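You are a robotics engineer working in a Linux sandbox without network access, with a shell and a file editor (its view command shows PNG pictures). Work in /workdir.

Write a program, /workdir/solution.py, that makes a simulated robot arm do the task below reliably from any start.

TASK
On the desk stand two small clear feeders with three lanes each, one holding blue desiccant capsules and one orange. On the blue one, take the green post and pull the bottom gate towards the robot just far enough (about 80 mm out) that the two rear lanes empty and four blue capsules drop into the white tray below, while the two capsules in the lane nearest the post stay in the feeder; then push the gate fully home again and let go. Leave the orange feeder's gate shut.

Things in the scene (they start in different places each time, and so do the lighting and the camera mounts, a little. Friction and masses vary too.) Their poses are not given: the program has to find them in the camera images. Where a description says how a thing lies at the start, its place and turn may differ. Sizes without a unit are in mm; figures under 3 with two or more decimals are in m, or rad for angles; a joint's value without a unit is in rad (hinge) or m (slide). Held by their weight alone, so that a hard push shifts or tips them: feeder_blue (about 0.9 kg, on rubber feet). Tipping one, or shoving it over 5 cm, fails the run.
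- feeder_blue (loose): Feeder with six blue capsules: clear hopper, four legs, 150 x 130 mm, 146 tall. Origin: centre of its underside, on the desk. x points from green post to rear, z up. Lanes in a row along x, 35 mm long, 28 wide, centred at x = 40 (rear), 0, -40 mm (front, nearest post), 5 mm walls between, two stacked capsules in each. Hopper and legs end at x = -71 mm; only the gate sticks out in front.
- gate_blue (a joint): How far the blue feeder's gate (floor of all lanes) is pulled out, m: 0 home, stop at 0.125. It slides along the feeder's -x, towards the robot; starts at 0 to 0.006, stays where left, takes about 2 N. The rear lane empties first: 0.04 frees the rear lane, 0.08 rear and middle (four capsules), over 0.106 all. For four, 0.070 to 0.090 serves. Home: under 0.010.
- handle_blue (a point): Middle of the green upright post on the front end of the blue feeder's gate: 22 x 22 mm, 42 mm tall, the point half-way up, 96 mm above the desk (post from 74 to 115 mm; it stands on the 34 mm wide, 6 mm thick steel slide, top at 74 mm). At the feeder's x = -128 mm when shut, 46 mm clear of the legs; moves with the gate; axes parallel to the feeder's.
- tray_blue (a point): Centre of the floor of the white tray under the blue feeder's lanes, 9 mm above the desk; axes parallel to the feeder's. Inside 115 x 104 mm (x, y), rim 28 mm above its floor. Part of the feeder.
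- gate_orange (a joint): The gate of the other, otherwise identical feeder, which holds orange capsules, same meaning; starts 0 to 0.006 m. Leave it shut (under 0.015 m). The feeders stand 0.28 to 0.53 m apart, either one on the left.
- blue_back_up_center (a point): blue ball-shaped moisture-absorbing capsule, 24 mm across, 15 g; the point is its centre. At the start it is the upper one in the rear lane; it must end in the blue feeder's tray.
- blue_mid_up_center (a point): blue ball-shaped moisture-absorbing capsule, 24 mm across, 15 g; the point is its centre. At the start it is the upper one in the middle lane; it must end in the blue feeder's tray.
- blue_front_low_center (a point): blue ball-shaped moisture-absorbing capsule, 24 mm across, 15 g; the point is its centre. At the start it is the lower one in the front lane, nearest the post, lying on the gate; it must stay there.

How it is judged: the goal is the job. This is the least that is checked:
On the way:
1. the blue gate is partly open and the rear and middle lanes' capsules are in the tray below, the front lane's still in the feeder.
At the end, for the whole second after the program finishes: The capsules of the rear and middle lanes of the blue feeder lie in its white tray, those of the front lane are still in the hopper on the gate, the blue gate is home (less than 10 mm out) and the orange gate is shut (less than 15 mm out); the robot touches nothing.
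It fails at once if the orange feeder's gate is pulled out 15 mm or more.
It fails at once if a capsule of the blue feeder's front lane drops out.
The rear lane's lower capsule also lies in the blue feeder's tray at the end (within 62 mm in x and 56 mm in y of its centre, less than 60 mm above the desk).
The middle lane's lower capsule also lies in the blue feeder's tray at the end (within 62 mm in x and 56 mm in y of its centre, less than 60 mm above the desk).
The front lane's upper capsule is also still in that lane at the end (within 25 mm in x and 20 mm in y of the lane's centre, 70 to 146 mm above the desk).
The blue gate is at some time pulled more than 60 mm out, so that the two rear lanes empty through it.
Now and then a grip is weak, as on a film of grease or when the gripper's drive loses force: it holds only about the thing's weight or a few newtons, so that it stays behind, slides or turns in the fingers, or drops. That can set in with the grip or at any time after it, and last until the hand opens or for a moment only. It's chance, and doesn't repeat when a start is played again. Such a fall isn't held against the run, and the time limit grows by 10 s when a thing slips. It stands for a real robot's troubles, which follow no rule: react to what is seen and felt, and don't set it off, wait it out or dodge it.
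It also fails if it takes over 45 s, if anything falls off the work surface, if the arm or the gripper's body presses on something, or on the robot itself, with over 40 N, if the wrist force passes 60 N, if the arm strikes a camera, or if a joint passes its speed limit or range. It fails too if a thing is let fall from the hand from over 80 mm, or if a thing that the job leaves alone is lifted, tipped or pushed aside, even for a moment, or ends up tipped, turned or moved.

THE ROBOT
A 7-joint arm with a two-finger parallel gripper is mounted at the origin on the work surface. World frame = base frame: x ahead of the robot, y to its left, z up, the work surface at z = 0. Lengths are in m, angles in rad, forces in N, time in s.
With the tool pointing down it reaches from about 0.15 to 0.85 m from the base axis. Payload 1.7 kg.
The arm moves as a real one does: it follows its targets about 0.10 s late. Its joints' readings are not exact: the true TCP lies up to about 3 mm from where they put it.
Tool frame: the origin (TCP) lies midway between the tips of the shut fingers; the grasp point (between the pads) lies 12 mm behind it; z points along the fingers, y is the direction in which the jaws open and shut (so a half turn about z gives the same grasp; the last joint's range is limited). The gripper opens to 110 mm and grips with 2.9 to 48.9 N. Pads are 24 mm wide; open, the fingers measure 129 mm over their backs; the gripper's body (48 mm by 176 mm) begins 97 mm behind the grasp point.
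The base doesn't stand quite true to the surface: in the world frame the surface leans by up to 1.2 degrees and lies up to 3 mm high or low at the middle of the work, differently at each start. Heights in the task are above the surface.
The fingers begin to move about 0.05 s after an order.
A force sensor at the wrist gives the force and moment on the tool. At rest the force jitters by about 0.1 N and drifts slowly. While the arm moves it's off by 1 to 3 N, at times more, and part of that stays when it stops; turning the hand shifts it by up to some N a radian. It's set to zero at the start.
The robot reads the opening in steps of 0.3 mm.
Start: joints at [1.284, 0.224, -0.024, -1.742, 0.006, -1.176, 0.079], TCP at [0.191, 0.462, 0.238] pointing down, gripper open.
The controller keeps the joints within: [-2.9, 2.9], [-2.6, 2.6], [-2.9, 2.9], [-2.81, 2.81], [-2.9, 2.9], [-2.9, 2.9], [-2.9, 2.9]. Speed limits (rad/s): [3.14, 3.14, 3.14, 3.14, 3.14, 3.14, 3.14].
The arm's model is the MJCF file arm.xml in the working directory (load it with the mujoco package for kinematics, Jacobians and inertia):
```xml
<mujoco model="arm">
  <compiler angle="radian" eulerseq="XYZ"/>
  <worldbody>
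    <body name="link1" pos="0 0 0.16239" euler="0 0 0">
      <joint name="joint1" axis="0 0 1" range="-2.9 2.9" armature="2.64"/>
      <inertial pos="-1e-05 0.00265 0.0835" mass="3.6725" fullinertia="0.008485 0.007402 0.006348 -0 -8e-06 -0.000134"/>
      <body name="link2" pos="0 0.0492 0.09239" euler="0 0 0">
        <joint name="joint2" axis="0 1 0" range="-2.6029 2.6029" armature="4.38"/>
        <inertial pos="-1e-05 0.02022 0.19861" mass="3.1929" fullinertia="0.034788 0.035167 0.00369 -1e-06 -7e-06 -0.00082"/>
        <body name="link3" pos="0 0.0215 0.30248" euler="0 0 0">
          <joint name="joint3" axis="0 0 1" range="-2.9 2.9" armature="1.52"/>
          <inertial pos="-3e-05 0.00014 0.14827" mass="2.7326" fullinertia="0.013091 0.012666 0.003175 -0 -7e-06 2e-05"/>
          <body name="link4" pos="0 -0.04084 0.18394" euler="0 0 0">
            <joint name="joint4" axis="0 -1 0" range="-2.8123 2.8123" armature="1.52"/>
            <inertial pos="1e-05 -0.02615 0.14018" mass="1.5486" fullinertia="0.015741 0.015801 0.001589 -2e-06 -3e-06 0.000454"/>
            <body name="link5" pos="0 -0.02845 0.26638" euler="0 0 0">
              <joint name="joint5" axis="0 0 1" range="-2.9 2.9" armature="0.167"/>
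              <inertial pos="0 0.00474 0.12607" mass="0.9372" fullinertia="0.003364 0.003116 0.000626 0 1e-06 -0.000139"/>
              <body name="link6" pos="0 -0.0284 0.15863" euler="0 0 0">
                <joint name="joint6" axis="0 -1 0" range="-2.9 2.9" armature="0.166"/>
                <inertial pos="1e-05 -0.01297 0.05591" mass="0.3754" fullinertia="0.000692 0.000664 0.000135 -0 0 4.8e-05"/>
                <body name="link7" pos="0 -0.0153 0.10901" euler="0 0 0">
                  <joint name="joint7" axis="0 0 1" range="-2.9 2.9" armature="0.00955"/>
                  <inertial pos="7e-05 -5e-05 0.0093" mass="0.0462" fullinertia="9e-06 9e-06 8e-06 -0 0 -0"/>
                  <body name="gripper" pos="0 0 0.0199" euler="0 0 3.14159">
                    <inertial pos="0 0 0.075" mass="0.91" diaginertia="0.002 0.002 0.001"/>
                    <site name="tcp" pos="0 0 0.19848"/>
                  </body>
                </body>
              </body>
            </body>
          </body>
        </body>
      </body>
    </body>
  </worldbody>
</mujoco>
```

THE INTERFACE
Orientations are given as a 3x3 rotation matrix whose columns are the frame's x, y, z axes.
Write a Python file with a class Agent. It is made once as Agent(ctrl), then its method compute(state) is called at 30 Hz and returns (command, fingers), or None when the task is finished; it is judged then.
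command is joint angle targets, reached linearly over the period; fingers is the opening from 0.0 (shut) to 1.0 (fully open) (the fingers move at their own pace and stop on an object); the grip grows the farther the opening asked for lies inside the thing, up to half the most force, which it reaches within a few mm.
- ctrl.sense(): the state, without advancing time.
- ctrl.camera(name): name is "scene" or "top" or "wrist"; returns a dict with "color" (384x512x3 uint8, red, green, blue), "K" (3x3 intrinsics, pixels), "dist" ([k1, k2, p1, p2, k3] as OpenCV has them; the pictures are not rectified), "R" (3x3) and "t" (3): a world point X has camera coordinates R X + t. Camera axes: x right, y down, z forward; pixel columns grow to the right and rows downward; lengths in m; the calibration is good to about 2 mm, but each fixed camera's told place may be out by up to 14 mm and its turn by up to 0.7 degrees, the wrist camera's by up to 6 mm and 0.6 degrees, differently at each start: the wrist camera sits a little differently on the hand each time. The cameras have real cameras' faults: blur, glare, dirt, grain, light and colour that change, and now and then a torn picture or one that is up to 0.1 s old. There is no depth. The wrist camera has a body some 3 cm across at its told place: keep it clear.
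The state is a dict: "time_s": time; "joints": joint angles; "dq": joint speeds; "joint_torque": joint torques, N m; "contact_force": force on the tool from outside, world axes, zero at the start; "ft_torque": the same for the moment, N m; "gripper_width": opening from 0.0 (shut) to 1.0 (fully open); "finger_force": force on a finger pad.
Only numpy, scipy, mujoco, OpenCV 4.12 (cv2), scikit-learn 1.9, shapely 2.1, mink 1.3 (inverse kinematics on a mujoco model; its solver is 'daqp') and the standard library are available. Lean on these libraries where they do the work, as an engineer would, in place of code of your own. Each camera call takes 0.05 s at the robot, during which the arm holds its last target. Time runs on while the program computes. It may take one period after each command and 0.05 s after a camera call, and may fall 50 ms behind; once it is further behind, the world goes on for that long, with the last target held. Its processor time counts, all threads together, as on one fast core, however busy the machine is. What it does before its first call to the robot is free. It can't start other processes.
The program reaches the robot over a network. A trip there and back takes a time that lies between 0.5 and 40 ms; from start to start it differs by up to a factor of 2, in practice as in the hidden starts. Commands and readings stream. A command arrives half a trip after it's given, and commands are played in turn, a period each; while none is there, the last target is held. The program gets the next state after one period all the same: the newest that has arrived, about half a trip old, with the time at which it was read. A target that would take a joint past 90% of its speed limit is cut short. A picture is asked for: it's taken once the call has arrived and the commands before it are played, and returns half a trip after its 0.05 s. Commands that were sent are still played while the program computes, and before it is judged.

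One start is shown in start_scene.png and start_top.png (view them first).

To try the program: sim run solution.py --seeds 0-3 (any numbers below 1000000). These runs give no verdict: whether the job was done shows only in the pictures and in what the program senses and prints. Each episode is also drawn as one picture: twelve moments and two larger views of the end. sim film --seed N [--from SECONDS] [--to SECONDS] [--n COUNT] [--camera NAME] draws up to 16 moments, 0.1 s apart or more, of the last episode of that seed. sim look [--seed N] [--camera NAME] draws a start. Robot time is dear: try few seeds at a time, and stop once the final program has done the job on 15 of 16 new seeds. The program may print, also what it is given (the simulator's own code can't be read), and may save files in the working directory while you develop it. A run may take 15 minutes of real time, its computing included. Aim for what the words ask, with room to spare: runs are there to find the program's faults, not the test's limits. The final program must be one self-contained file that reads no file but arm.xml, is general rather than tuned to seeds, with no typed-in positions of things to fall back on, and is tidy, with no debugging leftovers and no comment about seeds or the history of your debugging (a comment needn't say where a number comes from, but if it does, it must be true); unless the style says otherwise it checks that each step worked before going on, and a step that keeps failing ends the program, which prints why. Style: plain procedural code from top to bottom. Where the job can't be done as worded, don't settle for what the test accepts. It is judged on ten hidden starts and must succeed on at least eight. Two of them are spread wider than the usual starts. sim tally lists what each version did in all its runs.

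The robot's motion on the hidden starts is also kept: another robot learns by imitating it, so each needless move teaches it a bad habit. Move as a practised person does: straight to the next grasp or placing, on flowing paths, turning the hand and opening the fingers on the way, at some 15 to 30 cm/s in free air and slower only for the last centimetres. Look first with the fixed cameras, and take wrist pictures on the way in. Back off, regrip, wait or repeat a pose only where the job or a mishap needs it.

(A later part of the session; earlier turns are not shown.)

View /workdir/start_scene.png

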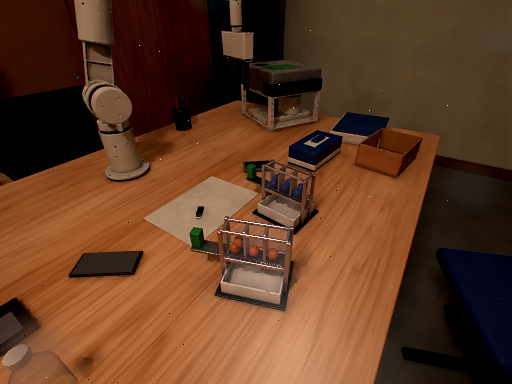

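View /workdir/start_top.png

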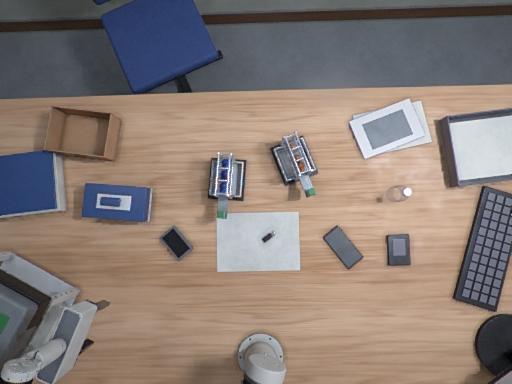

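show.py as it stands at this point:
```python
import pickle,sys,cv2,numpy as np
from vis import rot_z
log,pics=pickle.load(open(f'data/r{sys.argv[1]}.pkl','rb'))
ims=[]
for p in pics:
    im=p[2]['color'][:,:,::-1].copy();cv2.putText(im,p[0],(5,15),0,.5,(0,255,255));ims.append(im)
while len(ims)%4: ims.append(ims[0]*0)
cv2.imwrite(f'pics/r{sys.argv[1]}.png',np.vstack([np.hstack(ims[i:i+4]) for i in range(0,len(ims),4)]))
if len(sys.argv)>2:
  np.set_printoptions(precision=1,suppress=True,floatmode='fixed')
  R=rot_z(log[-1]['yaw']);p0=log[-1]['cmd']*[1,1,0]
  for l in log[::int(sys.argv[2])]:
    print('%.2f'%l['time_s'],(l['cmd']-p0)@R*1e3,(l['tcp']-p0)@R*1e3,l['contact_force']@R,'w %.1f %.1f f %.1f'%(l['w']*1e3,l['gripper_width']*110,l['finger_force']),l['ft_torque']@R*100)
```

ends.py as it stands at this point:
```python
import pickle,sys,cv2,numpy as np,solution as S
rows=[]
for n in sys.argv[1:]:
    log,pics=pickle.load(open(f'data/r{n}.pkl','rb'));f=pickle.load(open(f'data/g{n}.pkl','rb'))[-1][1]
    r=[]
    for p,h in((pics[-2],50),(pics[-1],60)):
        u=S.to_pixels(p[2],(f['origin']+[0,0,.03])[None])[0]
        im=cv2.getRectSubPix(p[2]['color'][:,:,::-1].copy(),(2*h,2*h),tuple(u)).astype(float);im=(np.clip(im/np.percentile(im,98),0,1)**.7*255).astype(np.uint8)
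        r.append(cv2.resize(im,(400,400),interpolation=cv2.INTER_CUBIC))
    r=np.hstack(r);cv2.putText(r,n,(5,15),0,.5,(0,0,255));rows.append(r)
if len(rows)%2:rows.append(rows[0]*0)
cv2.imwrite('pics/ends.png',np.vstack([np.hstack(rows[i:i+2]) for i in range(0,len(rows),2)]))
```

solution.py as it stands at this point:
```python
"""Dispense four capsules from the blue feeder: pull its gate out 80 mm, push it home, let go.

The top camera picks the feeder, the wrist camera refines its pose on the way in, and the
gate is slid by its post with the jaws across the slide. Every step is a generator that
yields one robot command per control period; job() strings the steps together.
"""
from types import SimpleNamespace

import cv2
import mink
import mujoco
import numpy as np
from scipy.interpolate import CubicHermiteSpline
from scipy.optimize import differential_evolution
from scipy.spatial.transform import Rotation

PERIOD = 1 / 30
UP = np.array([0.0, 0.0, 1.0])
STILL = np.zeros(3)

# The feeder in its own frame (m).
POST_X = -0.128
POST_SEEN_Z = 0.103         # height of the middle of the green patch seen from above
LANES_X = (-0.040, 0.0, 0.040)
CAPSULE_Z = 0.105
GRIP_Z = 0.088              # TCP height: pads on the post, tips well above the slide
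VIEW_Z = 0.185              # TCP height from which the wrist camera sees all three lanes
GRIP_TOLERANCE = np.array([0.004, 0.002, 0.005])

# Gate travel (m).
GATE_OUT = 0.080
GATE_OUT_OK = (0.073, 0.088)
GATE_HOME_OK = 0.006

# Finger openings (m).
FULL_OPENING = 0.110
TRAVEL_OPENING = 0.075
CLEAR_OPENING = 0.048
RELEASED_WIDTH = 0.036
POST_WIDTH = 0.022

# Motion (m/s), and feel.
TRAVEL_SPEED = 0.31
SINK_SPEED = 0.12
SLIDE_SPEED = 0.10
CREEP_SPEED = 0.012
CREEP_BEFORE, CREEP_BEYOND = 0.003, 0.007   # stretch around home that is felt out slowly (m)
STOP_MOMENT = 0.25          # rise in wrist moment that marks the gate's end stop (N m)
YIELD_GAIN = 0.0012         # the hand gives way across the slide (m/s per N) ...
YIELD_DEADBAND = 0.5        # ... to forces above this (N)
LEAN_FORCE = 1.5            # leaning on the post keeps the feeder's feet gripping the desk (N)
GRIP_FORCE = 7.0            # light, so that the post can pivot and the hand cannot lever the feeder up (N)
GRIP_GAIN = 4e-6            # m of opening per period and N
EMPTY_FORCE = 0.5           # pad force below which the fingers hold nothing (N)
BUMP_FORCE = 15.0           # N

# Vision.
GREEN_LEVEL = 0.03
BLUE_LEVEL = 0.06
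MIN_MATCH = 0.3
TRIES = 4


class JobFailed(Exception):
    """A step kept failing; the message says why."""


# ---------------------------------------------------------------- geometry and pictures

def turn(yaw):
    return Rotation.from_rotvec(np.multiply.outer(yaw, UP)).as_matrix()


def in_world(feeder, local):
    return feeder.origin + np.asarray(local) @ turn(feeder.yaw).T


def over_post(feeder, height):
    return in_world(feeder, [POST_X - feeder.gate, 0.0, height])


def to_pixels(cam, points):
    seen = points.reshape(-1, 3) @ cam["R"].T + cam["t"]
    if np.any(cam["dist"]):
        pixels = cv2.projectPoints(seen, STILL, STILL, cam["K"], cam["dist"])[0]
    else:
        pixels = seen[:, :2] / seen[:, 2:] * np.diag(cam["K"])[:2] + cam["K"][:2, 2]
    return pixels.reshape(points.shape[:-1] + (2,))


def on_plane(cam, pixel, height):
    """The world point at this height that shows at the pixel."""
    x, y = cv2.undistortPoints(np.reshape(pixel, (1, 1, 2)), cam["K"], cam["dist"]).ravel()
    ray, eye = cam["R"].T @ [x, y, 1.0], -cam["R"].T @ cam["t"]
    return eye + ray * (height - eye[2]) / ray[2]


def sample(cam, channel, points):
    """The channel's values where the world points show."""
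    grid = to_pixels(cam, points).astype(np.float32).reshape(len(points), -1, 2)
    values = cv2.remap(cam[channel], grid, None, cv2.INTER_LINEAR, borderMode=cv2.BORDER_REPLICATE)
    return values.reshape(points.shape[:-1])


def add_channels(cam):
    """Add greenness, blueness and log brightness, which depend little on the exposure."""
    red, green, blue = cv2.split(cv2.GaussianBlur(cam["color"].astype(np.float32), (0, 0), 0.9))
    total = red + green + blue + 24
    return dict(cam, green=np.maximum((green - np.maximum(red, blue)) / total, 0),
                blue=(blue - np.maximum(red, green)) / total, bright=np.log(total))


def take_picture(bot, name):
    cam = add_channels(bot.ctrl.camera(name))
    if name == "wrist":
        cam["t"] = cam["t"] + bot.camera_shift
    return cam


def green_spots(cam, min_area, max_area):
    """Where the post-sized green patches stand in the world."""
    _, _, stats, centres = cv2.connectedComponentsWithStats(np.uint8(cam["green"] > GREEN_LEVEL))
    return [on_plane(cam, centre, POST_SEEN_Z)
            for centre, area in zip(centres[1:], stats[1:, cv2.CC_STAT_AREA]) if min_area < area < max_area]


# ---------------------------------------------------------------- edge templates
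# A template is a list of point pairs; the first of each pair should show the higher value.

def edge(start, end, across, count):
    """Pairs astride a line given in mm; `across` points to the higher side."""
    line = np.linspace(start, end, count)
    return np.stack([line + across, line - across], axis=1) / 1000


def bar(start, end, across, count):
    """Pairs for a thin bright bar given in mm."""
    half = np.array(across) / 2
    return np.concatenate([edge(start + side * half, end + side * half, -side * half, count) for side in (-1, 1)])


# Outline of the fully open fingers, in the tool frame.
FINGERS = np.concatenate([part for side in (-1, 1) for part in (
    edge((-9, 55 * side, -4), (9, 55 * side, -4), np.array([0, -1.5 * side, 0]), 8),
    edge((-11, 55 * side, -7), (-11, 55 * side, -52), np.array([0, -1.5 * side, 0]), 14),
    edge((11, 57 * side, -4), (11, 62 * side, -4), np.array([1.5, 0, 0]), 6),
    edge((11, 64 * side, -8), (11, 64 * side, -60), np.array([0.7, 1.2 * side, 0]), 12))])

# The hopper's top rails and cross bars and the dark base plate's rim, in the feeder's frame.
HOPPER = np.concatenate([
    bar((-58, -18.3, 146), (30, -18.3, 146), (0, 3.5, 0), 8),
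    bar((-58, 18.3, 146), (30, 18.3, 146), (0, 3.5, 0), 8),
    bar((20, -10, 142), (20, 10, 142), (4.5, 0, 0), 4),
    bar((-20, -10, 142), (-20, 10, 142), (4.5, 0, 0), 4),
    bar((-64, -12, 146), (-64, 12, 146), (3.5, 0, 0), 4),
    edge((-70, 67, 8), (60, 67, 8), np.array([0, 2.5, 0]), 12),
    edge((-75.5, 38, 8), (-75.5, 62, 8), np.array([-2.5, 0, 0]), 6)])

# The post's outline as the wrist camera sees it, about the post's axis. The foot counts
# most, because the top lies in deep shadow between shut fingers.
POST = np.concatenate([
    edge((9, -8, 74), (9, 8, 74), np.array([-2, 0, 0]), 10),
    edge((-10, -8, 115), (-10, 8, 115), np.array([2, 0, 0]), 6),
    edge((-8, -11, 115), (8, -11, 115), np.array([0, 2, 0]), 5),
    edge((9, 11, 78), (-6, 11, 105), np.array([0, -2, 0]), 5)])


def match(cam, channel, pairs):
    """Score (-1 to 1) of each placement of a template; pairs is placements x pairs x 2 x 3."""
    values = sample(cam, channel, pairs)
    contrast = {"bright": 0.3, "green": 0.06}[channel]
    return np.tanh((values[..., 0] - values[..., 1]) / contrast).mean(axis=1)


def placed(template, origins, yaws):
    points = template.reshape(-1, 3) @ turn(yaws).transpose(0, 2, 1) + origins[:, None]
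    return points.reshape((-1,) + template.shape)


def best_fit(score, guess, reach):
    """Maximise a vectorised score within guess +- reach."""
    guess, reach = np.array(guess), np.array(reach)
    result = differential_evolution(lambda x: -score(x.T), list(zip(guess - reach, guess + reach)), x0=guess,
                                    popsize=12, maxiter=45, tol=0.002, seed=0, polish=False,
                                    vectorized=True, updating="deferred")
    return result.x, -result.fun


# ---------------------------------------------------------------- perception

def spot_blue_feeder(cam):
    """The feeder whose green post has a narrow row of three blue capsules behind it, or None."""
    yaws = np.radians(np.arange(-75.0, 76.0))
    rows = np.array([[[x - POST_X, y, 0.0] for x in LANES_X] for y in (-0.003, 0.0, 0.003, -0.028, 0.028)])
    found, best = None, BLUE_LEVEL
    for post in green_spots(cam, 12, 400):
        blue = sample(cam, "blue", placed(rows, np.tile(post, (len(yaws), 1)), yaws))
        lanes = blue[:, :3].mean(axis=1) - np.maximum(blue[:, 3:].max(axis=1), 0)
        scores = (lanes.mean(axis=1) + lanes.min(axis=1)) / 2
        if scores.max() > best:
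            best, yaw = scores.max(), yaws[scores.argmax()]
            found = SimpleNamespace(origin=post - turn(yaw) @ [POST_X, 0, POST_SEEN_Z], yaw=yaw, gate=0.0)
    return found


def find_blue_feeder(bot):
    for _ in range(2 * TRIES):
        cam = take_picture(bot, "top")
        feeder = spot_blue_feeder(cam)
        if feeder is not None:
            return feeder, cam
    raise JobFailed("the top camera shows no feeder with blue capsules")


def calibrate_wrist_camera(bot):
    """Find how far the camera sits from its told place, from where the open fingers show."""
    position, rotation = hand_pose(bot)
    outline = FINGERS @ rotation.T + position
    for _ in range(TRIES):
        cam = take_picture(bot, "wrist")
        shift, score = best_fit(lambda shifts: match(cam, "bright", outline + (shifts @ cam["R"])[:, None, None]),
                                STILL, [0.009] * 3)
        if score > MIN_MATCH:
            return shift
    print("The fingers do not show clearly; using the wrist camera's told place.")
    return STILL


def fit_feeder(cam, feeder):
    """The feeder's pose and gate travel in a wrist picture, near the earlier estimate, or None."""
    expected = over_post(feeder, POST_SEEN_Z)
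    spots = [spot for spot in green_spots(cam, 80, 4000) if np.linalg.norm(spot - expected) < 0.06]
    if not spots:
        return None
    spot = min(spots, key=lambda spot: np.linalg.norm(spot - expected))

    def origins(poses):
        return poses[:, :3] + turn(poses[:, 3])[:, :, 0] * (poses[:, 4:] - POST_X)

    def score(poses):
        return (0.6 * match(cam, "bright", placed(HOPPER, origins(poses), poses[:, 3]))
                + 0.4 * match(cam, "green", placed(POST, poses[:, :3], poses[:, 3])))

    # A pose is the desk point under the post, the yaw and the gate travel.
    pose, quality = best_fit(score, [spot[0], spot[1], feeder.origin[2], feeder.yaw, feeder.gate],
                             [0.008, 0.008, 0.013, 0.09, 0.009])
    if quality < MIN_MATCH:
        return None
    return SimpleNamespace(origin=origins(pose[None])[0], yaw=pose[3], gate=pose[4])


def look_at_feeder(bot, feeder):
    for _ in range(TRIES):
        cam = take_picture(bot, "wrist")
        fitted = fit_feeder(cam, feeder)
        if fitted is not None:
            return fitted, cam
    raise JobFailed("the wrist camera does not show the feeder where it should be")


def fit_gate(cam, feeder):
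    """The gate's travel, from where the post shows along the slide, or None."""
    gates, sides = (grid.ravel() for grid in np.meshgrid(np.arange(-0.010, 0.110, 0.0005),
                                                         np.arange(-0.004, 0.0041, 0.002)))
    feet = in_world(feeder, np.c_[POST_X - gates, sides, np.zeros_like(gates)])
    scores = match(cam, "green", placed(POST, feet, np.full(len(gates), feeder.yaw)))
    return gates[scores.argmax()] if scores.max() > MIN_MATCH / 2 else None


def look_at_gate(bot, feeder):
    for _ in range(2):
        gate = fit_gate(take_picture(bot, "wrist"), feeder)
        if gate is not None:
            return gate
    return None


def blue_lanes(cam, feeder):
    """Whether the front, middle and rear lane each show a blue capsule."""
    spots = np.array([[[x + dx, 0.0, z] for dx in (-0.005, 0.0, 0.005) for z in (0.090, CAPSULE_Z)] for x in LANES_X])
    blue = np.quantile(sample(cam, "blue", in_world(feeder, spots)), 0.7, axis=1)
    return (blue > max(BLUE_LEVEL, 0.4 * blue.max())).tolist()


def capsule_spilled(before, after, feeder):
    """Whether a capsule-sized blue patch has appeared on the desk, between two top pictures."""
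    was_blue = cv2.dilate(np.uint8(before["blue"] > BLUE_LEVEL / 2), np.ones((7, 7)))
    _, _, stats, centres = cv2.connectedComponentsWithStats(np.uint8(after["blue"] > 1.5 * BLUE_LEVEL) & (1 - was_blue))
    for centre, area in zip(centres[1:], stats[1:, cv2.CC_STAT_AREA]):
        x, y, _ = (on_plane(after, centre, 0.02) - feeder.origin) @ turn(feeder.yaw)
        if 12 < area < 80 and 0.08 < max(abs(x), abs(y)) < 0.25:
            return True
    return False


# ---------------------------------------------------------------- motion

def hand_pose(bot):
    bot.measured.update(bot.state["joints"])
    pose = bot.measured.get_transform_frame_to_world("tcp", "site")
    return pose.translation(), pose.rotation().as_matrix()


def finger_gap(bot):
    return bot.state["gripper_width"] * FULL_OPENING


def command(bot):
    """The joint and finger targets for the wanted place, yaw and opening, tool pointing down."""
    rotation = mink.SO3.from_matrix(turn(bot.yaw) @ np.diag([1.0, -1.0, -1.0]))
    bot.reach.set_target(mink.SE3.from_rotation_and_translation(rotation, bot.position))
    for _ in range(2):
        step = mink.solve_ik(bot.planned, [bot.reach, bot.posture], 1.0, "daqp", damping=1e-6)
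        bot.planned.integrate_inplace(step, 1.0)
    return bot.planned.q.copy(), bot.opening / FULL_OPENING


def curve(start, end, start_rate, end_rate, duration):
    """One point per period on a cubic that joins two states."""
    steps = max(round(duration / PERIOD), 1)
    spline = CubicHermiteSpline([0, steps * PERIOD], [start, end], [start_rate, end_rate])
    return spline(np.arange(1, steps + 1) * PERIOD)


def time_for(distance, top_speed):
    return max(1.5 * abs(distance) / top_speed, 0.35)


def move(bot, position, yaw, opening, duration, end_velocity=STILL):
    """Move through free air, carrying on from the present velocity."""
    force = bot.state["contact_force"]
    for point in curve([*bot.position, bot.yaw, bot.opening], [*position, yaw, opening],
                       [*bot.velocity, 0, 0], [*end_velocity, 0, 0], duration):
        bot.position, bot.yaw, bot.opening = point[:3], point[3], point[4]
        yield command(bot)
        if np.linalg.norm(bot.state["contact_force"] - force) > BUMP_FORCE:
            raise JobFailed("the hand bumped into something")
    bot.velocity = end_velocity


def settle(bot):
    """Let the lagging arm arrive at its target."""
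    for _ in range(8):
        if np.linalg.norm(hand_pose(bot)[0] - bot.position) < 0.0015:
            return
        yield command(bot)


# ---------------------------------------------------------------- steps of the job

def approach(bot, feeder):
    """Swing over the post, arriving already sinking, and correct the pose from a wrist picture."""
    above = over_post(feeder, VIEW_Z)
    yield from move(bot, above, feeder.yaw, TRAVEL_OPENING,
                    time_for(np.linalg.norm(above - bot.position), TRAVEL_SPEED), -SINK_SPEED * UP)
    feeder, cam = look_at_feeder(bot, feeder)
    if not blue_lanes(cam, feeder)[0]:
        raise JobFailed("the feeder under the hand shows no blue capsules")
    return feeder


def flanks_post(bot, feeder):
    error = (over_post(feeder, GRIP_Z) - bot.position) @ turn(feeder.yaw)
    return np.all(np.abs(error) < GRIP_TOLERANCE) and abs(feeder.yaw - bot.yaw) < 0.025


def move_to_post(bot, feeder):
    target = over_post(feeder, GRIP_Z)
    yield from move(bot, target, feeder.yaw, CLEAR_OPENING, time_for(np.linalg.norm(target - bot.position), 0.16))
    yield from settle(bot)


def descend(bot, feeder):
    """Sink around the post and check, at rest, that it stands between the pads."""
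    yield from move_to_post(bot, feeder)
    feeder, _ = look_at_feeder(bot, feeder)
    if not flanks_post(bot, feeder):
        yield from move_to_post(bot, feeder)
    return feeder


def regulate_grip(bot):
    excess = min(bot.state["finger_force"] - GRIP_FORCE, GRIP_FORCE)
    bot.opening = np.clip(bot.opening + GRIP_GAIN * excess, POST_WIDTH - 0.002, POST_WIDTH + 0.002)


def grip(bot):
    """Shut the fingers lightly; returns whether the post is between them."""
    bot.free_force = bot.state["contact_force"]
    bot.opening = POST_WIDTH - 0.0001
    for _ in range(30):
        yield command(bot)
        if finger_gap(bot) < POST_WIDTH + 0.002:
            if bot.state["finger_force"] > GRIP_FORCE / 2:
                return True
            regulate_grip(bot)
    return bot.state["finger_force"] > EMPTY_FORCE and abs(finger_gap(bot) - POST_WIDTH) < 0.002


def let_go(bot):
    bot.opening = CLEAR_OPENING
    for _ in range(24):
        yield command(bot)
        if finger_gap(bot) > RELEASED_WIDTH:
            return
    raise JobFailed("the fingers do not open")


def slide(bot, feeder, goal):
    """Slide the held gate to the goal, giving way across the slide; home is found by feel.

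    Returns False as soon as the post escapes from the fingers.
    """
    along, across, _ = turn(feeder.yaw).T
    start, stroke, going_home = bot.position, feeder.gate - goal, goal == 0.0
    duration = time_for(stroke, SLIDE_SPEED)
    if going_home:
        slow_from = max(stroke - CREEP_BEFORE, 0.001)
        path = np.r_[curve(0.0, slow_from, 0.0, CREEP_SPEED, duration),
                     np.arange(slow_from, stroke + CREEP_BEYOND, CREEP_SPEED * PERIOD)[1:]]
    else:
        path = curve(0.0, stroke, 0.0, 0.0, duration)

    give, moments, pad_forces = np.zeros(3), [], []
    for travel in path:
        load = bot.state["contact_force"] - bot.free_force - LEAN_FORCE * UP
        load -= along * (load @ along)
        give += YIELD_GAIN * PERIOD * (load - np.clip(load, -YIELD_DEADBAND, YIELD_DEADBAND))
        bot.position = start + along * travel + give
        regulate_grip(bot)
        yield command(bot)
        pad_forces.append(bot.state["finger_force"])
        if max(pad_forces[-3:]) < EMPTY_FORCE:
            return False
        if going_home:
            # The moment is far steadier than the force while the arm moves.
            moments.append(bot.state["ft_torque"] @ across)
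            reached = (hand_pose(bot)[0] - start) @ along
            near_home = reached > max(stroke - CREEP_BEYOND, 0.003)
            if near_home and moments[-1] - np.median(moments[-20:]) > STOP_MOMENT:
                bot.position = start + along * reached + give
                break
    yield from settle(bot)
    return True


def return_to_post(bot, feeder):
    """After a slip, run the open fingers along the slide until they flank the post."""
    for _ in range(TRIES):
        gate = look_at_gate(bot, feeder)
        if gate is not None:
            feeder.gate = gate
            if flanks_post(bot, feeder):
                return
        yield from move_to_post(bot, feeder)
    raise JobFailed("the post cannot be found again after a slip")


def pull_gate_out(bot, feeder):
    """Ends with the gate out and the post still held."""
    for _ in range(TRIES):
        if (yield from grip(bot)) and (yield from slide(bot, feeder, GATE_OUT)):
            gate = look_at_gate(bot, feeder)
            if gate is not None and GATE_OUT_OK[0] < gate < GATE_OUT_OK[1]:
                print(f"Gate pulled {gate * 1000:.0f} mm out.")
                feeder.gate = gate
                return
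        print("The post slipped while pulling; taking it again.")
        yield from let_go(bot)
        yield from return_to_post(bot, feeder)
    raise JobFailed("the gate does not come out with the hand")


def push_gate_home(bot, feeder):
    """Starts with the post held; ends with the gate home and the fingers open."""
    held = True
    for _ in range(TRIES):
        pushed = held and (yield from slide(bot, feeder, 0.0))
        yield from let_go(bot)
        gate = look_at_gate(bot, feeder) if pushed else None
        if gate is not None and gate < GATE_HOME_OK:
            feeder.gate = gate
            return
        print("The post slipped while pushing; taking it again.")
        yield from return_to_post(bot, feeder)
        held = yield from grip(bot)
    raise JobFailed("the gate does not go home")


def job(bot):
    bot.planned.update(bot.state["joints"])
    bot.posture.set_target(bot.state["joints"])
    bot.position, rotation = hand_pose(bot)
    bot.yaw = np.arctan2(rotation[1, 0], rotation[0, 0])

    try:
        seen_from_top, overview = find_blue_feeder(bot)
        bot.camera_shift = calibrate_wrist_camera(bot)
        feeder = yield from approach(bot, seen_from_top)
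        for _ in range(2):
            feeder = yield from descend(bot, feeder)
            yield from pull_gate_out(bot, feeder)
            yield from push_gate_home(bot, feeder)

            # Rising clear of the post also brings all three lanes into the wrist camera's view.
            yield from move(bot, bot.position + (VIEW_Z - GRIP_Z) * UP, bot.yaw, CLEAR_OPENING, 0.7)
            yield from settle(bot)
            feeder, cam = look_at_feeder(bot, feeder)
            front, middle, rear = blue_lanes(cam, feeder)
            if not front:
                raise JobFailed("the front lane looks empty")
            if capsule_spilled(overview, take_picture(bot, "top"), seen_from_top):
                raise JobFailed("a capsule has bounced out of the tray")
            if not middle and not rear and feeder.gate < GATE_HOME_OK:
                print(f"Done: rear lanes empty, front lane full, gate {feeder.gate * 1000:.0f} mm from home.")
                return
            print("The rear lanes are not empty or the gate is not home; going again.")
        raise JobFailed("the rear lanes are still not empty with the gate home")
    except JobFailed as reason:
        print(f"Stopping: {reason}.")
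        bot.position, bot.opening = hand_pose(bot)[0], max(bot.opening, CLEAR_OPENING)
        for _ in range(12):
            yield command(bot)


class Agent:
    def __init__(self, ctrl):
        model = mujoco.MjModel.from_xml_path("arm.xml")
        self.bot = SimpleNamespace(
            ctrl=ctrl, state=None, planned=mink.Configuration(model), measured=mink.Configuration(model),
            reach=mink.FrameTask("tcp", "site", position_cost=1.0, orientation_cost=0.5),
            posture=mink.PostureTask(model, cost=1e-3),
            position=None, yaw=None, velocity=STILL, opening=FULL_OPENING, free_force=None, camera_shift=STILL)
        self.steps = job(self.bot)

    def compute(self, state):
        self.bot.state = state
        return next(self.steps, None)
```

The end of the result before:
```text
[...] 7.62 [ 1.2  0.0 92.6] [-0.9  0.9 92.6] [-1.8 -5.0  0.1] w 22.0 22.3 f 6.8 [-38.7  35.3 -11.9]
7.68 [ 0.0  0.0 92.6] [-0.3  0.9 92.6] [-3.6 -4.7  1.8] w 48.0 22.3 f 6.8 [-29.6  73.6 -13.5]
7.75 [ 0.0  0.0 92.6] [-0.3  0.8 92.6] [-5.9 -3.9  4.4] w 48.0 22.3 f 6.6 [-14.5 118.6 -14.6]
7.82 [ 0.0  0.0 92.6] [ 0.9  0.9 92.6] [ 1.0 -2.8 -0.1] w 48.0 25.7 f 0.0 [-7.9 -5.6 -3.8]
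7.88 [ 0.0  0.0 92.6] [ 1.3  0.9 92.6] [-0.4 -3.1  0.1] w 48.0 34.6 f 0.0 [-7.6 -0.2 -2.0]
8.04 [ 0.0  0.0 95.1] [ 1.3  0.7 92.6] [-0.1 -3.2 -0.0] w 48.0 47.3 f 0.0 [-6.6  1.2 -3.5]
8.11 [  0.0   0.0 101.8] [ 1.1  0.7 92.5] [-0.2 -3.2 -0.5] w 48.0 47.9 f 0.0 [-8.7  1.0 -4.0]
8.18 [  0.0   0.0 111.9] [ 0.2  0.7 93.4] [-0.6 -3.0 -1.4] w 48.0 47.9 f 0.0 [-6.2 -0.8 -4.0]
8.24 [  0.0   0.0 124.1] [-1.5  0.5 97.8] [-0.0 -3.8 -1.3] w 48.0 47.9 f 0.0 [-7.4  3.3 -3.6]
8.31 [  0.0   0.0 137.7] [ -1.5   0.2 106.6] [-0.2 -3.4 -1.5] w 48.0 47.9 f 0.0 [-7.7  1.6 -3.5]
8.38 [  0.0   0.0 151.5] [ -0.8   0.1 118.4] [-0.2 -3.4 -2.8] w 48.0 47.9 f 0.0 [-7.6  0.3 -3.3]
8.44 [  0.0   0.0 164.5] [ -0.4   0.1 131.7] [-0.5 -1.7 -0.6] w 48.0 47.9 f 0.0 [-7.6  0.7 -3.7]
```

```bash
cd /workdir; python3 show.py 4605821 1 | tail -75 | head -48; python3 ends.py $(grep -oP 'log \K\d+' out.txt)
```

View /workdir/pics/ends.png

```text
7.28 [-49.1   2.7  88.9] [-64.3   0.9  89.5] [-2.7  1.4  1.2] w 21.9 21.9 f 7.6 [36.3 35.7 26.1]
7.31 [-46.1   2.7  88.9] [-61.5   0.9  89.5] [-2.8  2.2  2.0] w 21.9 21.9 f 7.3 [28.3 36.7 25.4]
7.34 [-43.0   2.8  89.0] [-58.5   0.9  89.5] [-2.8  2.6  2.6] w 21.9 21.9 f 7.0 [20.4 37.0 23.3]
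7.38 [-40.0   2.8  89.0] [-55.6   0.9  89.6] [-2.0  1.6  2.1] w 21.9 21.9 f 6.8 [14.0 37.2 20.8]
7.41 [-36.9   2.8  89.0] [-52.5   0.9  89.6] [-1.7  0.1  2.3] w 21.9 21.9 f 6.6 [ 6.3 36.8 20.1]
7.44 [-33.9   2.8  89.0] [-49.4   1.0  89.6] [-2.4  0.5  2.1] w 21.9 21.9 f 6.5 [-1.0 37.0 19.9]
7.47 [-30.9   2.8  89.1] [-46.4   1.0  89.6] [-2.8  0.4  3.0] w 21.9 21.9 f 6.4 [-9.6 36.7 18.6]
7.51 [-27.9   2.8  89.1] [-43.2   1.0  89.6] [-2.6 -0.5  2.8] w 21.9 21.9 f 6.4 [-17.0  36.1  17.7]
7.54 [-25.1   2.8  89.2] [-40.1   1.0  89.6] [-2.2 -0.6  3.3] w 21.9 21.9 f 6.4 [-24.4  36.7  17.8]
7.58 [-22.3   2.8  89.2] [-37.0   1.0  89.7] [-1.9 -0.4  2.7] w 21.9 21.9 f 6.4 [-30.1  36.4  17.2]
7.61 [-19.7   2.7  89.2] [-34.0   1.0  89.7] [-2.7 -0.2  2.8] w 21.9 21.9 f 6.4 [-39.1  36.2  17.4]
7.64 [-17.2   2.7  89.3] [-31.0   1.0  89.7] [-2.5  0.2  3.7] w 21.9 21.9 f 6.4 [-44.9  36.7  17.0]
7.67 [-14.8   2.7  89.3] [-28.0   1.0  89.7] [-2.5 -1.2  2.9] w 21.9 21.9 f 6.5 [-52.3  36.1  17.4]
7.71 [-12.6   2.5  89.4] [-25.2   1.0  89.7] [-1.2 -2.8  2.4] w 21.9 21.9 f 6.5 [-58.3  36.2  15.5]
7.74 [-10.6   2.4  89.4] [-22.5   1.0  89.8] [-2.0 -2.4  2.9] w 21.9 21.9 f 6.6 [-64.4  35.8  15.4]
7.78 [-8.8  2.4 89.5] [-19.8   1.1  89.8] [-2.2 -1.7  3.6] w 21.9 21.9 f 6.3 [-61.3  34.3  14.3]
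7.81 [-7.2  2.3 89.5] [-17.3   1.2  89.8] [-1.9 -1.8  3.6] w 21.9 21.9 f 6.2 [-65.6  35.7  10.8]
7.84 [-5.9  2.2 89.6] [-14.9   1.3  89.8] [-2.3 -1.7  3.3] w 21.9 21.9 f 6.2 [-70.1  35.8  11.0]
7.88 [-4.8  2.1 89.7] [-12.7   1.2  89.8] [-2.5 -2.3  4.2] w 21.9 21.9 f 6.3 [-73.1  34.5   9.9]
7.91 [-4.0  2.0 89.8] [-10.7   1.2  89.8] [-2.4 -2.6  4.0] w 21.9 21.9 f 6.3 [-75.7  34.8   9.9]
7.94 [-3.4  1.8 89.9] [-8.9  1.2 89.8] [-1.4 -2.8  3.6] w 21.9 21.9 f 6.4 [-78.6  33.8   8.8]
7.97 [-3.0  1.7 89.9] [-7.3  1.2 89.9] [-1.2 -2.8  3.5] w 21.9 21.9 f 6.5 [-83.9  33.5   8.7]
8.01 [-2.6  1.6 90.0] [-6.0  1.3 89.9] [-1.2 -2.3  4.1] w 21.9 21.9 f 6.5 [-87.2  32.7   8.3]
8.04 [-2.3  1.4 90.1] [-4.9  1.4 89.9] [-1.1 -2.7  3.3] w 21.9 21.9 f 6.3 [-82.5  32.3   6.9]
8.07 [-1.9  1.3 90.1] [-4.0  1.4 89.9] [-1.4 -2.8  3.4] w 21.8 21.9 f 6.2 [-85.5  32.9   4.6]
8.11 [-1.5  1.1 90.2] [-3.4  1.5 89.9] [-1.5 -3.1  2.8] w 21.8 21.9 f 6.2 [-86.1  34.1   1.8]
8.14 [-1.1  1.0 90.2] [-3.0  1.6 89.9] [-1.2 -3.0  2.5] w 21.8 21.9 f 6.1 [-86.0  35.6   1.4]
8.18 [-0.7  0.9 90.2] [-2.7  1.6 89.9] [-1.7 -2.8  2.1] w 21.8 21.9 f 6.1 [-86.7  37.4  -0.4]
8.21 [-0.3  0.7 90.2] [-2.3  1.7 89.9] [-1.7 -2.9  1.8] w 21.8 21.9 f 6.1 [-86.3  37.7  -0.9]
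8.24 [ 0.1  0.6 90.2] [-2.0  1.7 90.0] [-1.6 -2.8  1.5] w 21.8 21.9 f 6.1 [-87.1  39.4  -1.3]
8.28 [ 0.4  0.4 90.2] [-1.5  1.7 90.0] [-1.5 -3.0  1.8] w 21.8 21.9 f 6.2 [-85.5  39.6  -3.3]
8.31 [ 0.8  0.3 90.2] [-1.1  1.7 90.0] [-1.9 -3.0  1.8] w 21.8 21.9 f 6.4 [-79.6  38.5  -3.0]
8.34 [ 1.2  0.2 90.2] [-0.7  1.7 90.0] [-1.6 -2.0  1.8] w 21.8 21.9 f 6.5 [-73.4  39.2  -2.7]
8.38 [ 1.6  0.1 90.2] [-0.3  1.7 90.0] [-1.9 -1.8  2.1] w 21.8 21.9 f 6.7 [-65.7  41.2  -3.3]
8.41 [ 2.0  0.0 90.2] [ 0.2  1.7 90.0] [-2.3 -1.6  2.2] w 21.8 21.9 f 6.8 [-58.0  41.1  -2.7]
8.44 [ 0.0  0.0 90.2] [ 0.2  1.7 90.0] [-3.4 -1.1  3.1] w 21.8 21.9 f 7.0 [-46.7  70.0  -2.1]
8.47 [ 0.0  0.0 90.2] [ 0.2  1.7 89.9] [-4.7  0.2  4.2] w 21.8 21.9 f 7.1 [-25.6  93.7   1.9]
8.51 [ 0.0  0.0 90.2] [ 0.2  1.7 89.9] [-5.4  0.6  4.7] w 21.8 21.9 f 7.3 [-10.8 109.0   5.2]
8.54 [ 0.0  0.0 90.2] [ 0.2  1.6 89.9] [-5.7  1.4  5.3] w 21.8 21.9 f 7.4 [  4.4 108.9   7.6]
8.57 [ 0.0  0.0 90.2] [ 0.2  1.6 89.9] [-4.7  2.4  4.9] w 21.8 21.9 f 7.4 [23.2 91.9  7.4]
8.61 [ 0.0  0.0 90.2] [ 0.2  1.6 89.9] [-4.6  2.9  5.3] w 21.8 21.9 f 7.2 [30.4 88.9  8.3]
8.64 [ 0.0  0.0 90.2] [ 0.2  1.6 89.9] [-4.6  2.9  6.4] w 21.8 21.9 f 7.1 [36.0 87.6  6.8]
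8.68 [ 0.0  0.0 90.2] [ 0.2  1.6 89.9] [-4.8  3.1  7.0] w 21.8 21.9 f 7.1 [38.5 88.5  6.8]
8.71 [ 0.0  0.0 90.2] [ 0.2  1.6 89.9] [-4.6  3.2  7.0] w 48.0 21.9 f 7.1 [37.3 89.2  6.6]
8.74 [ 0.0  0.0 90.2] [ 0.2  1.6 89.9] [-4.4  3.0  7.0] w 48.0 21.9 f 7.1 [38.2 87.8  7.6]
8.78 [ 0.0  0.0 90.2] [ 0.2  1.6 89.9] [-4.4  3.0  6.7] w 48.0 21.9 f 7.1 [38.3 87.2  6.7]
8.81 [ 0.0  0.0 90.2] [ 0.3  1.6 89.8] [-1.6  1.6  1.5] w 48.0 22.3 f 0.6 [23.3 16.1 -1.1]
8.84 [ 0.0  0.0 90.2] [ 1.2  1.3 89.7] [-0.3  0.0 -0.2] w 48.0 24.7 f 0.0 [0.6 0.7 0.2]
```

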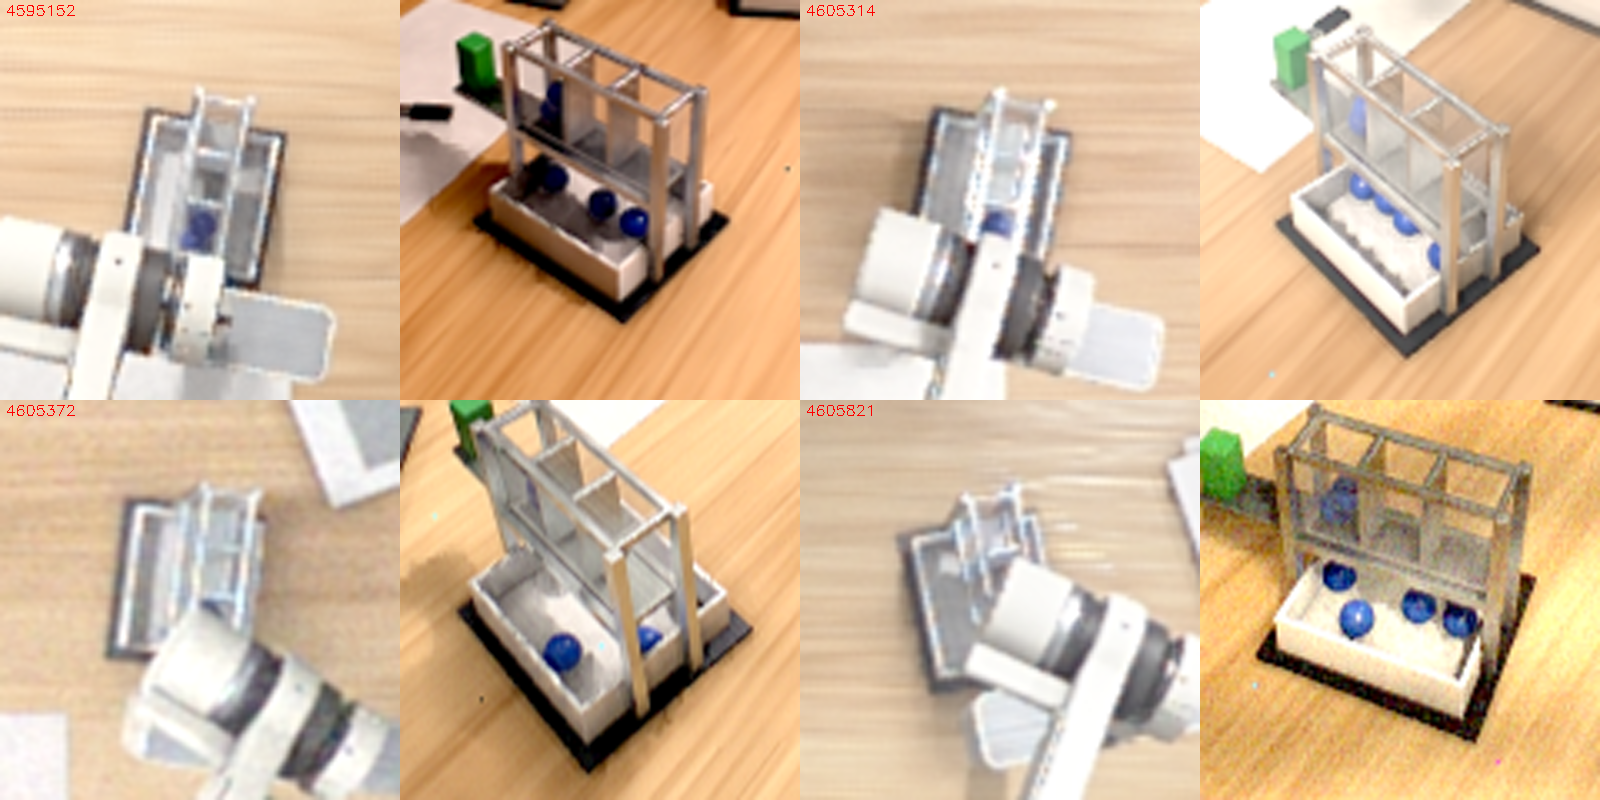

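```bash
cd /workdir; python3 - <<'E'
s=open('solution.py').read()
def rep(a,b):
    global s
    assert a in s,a
    s=s.replace(a,b)
a=s.index("YIELD_GAIN =");b=s.index("GRIP_FORCE =")
s=s[:a]+'''# While sliding, the hand gives way to side and upward forces outside these bands (N). The
# second band leans on the post, which keeps the feeder's feet gripping the desk.
SIDE_BAND, LEAN_BAND = (-0.5, 0.5), (1.5, 3.5)
SIDE_GAIN, LEAN_GAIN = 0.001, 0.002         # m/s per N
'''+s[b:]
rep('''        load = bot.state["contact_force"] - bot.free_force - LEAN_FORCE * UP
        load -= along * (load @ along)
        give += YIELD_GAIN * PERIOD * (load - np.clip(load, -YIELD_DEADBAND, YIELD_DEADBAND))
''','''        load = bot.state["contact_force"] - bot.free_force
        for axis, band, gain in ((across, SIDE_BAND, SIDE_GAIN), (UP, LEAN_BAND, LEAN_GAIN)):
            give += axis * gain * PERIOD * (load @ axis - np.clip(load @ axis, *band))
''')
rep('''reached + give
                break
''','''reached + give
                return True
''')
rep("POST_WIDTH - 0.002, POST_WIDTH + 0.002)","POST_WIDTH - 0.001, POST_WIDTH + 0.002)")
rep("for _ in range(30):","for _ in range(22):")
open('solution.py','w').write(s)
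E
cat > inj.txt <<'E'
_B=Agent
class Agent(_B):
    t0=None;done=False;g0=None;mn=0
    def compute(s,st):
        b=s.bot;on=False
        if b.yaw is not None:
            x=hand_pose(b)[0]@turn(b.yaw)[:,0]
            if s.g0 is None and st['finger_force']>3:s.g0=x
            if s.g0 is not None and not s.done:
                d=s.g0-x;s.mn=max(s.mn,d)
                if s.t0 is None and (d>AT if PHASE=='pull' else s.mn>.07 and d<AT): s.t0=x;print('  INJECT',round(d*1e3))
                if s.t0 is not None:
                    on=True
                    if abs(x-s.t0)>LEN or b.opening>.03: s.done=True;on=False;s.tail=4 if LEN<.02 else 0
        if on or getattr(s,'tail',0)>0:
            st=dict(st,finger_force=7.);s.tail=getattr(s,'tail',0)-1
        r=_B.compute(s,st)
        if r is not None and on and b.opening<.03: r=(r[0],.0245/.11)
        return r
E
: > out.txt; i=20; for m in "'pull',.015,.026" "'pull',.03,.006" "'push',.06,.026" "'push',.065,.2"; do (cat solution.py wrap.txt; echo "PHASE,AT,LEN=$m"; cat inj.txt) > inj.py; echo "== $m"; sim run inj.py --seeds $i-$i | tee -a out.txt; i=$((i+1)); done; python3 ends.py $(grep -oP 'log \K\d+' out.txt)
```

View /workdir/pics/ends.png

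```text
== 'pull',.015,.026
seed 20: ran (13.04 s)
  peaks (forces smoothed over 0.04 s; joint_speed as a share of its limit): {'wrist_N': 9.37, 'joint_speed': 0.29}
  printed:
      fit [ 0.1 -0.4 -2.5] d [ 0.1 -0.4 -2.5] q 0.92 8ms
      fit [ 475.1 -259.2    5.5    1.     0.2] d [2.  0.1 5.5 0.  0.2] q 0.52 28ms
      fit [ 472.4 -261.4   -2.9    2.     5.5] d [-2.1 -0.1 -8.4  1.   5.3] q 0.56 24ms
      INJECT 16
    The post slipped while pulling; taking it again.
      gate 31.0
      gate 33.5
      gate 79.5
    Gate pulled 80 mm out.
      gate 4.0
      fit [ 475.2 -261.4    1.4    1.9    0.5] d [ 0.7  0.8  4.3 -0.1 -3.5] q 0.52 28ms
    Done: rear lanes empty, front lane full, gate 0 mm from home.
    log 4647711
seed 20 drawn, picture: /workdir/pics/film_36_20.png
1 run
== 'pull',.03,.006
seed 21: ran (11.03 s)
  peaks (forces smoothed over 0.04 s; joint_speed as a share of its limit): {'wrist_N': 7.17, 'joint_speed': 0.14}
  printed:
      fit [ 0.3 -2.5 -1.9] d [ 0.3 -2.5 -1.9] q 0.91 8ms
      fit [566.9 272.3  -5.  -13.1   3. ] d [-2.9 -0.3 -5.  -0.1  3. ] q 0.60 28ms
      fit [565.5 273.4  -4.6 -12.7   4.4] d [-3.9  0.1  0.3  0.4  1.4] q 0.72 24ms
      INJECT 32
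      gate 66.0
    The post slipped while pulling; taking it again.
      gate 66.5
      gate 66.5
      gate 79.5
    Gate pulled 80 mm out.
      gate 3.0
      fit [568.  270.6  -2.7 -12.2   1.4] d [-1.4  0.2  1.9  0.4 -1.6] q 0.68 28ms
    Done: rear lanes empty, front lane full, gate 1 mm from home.
    log 4658156
seed 21 drawn, picture: /workdir/pics/film_37_21.png
1 run
== 'push',.06,.026
seed 22: ran (12.42 s)
  peaks (forces smoothed over 0.04 s; joint_speed as a share of its limit): {'wrist_N': 8.82, 'joint_speed': 0.21}
  printed:
      fit [0.9 0.3 2.3] d [0.9 0.3 2.3] q 0.90 8ms
      fit [ 524.3 -108.4   -1.9    6.6    3.7] d [-1.1 -0.3 -1.9  1.6  3.7] q 0.65 20ms
      fit [ 523.2 -108.9   -3.     7.     4.8] d [-3.3 -1.1 -1.1  0.4  1.1] q 0.70 28ms
      gate 79.5
    Gate pulled 80 mm out.
      INJECT 57
    The post slipped while pushing; taking it again.
      gate 50.5
      gate 50.5
      gate 2.0
      fit [ 527.8 -109.4   -1.4    7.3   -0.2] d [-0.6  0.3  1.5  0.3 -2.2] q 0.66 32ms
    Done: rear lanes empty, front lane full, gate -0 mm from home.
    log 4669289
seed 22 drawn, picture: /workdir/pics/film_38_22.png
1 run
== 'push',.065,.2
seed 23: ran (12.27 s)
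  peaks (forces smoothed over 0.04 s; joint_speed as a share of its limit): {'wrist_N': 6.04, 'joint_speed': 0.16}
  printed:
      fit [ 0.5  2.  -4.6] d [ 0.5  2.  -4.6] q 0.91 4ms
      fit [496.1 297.8   0.4 -13.1   2.6] d [ 0.3 -0.3  0.4 -1.1  2.6] q 0.63 28ms
      fit [496.5 297.8  -1.2 -12.6   3.4] d [-2.5 -0.2 -1.5  0.5  0.8] q 0.65 24ms
      gate 78.0
    Gate pulled 78 mm out.
      INJECT 63
      gate 54.0
    The post slipped while pushing; taking it again.
      gate 53.5
      gate 54.0
      gate 1.0
      fit [498.3 296.6  -1.5 -12.9   0.2] d [-0.3 -0.2 -0.3 -0.3 -0.8] q 0.61 24ms
    Done: rear lanes empty, front lane full, gate 0 mm from home.
    log 4679807
seed 23 drawn, picture: /workdir/pics/film_39_23.png
1 run
```

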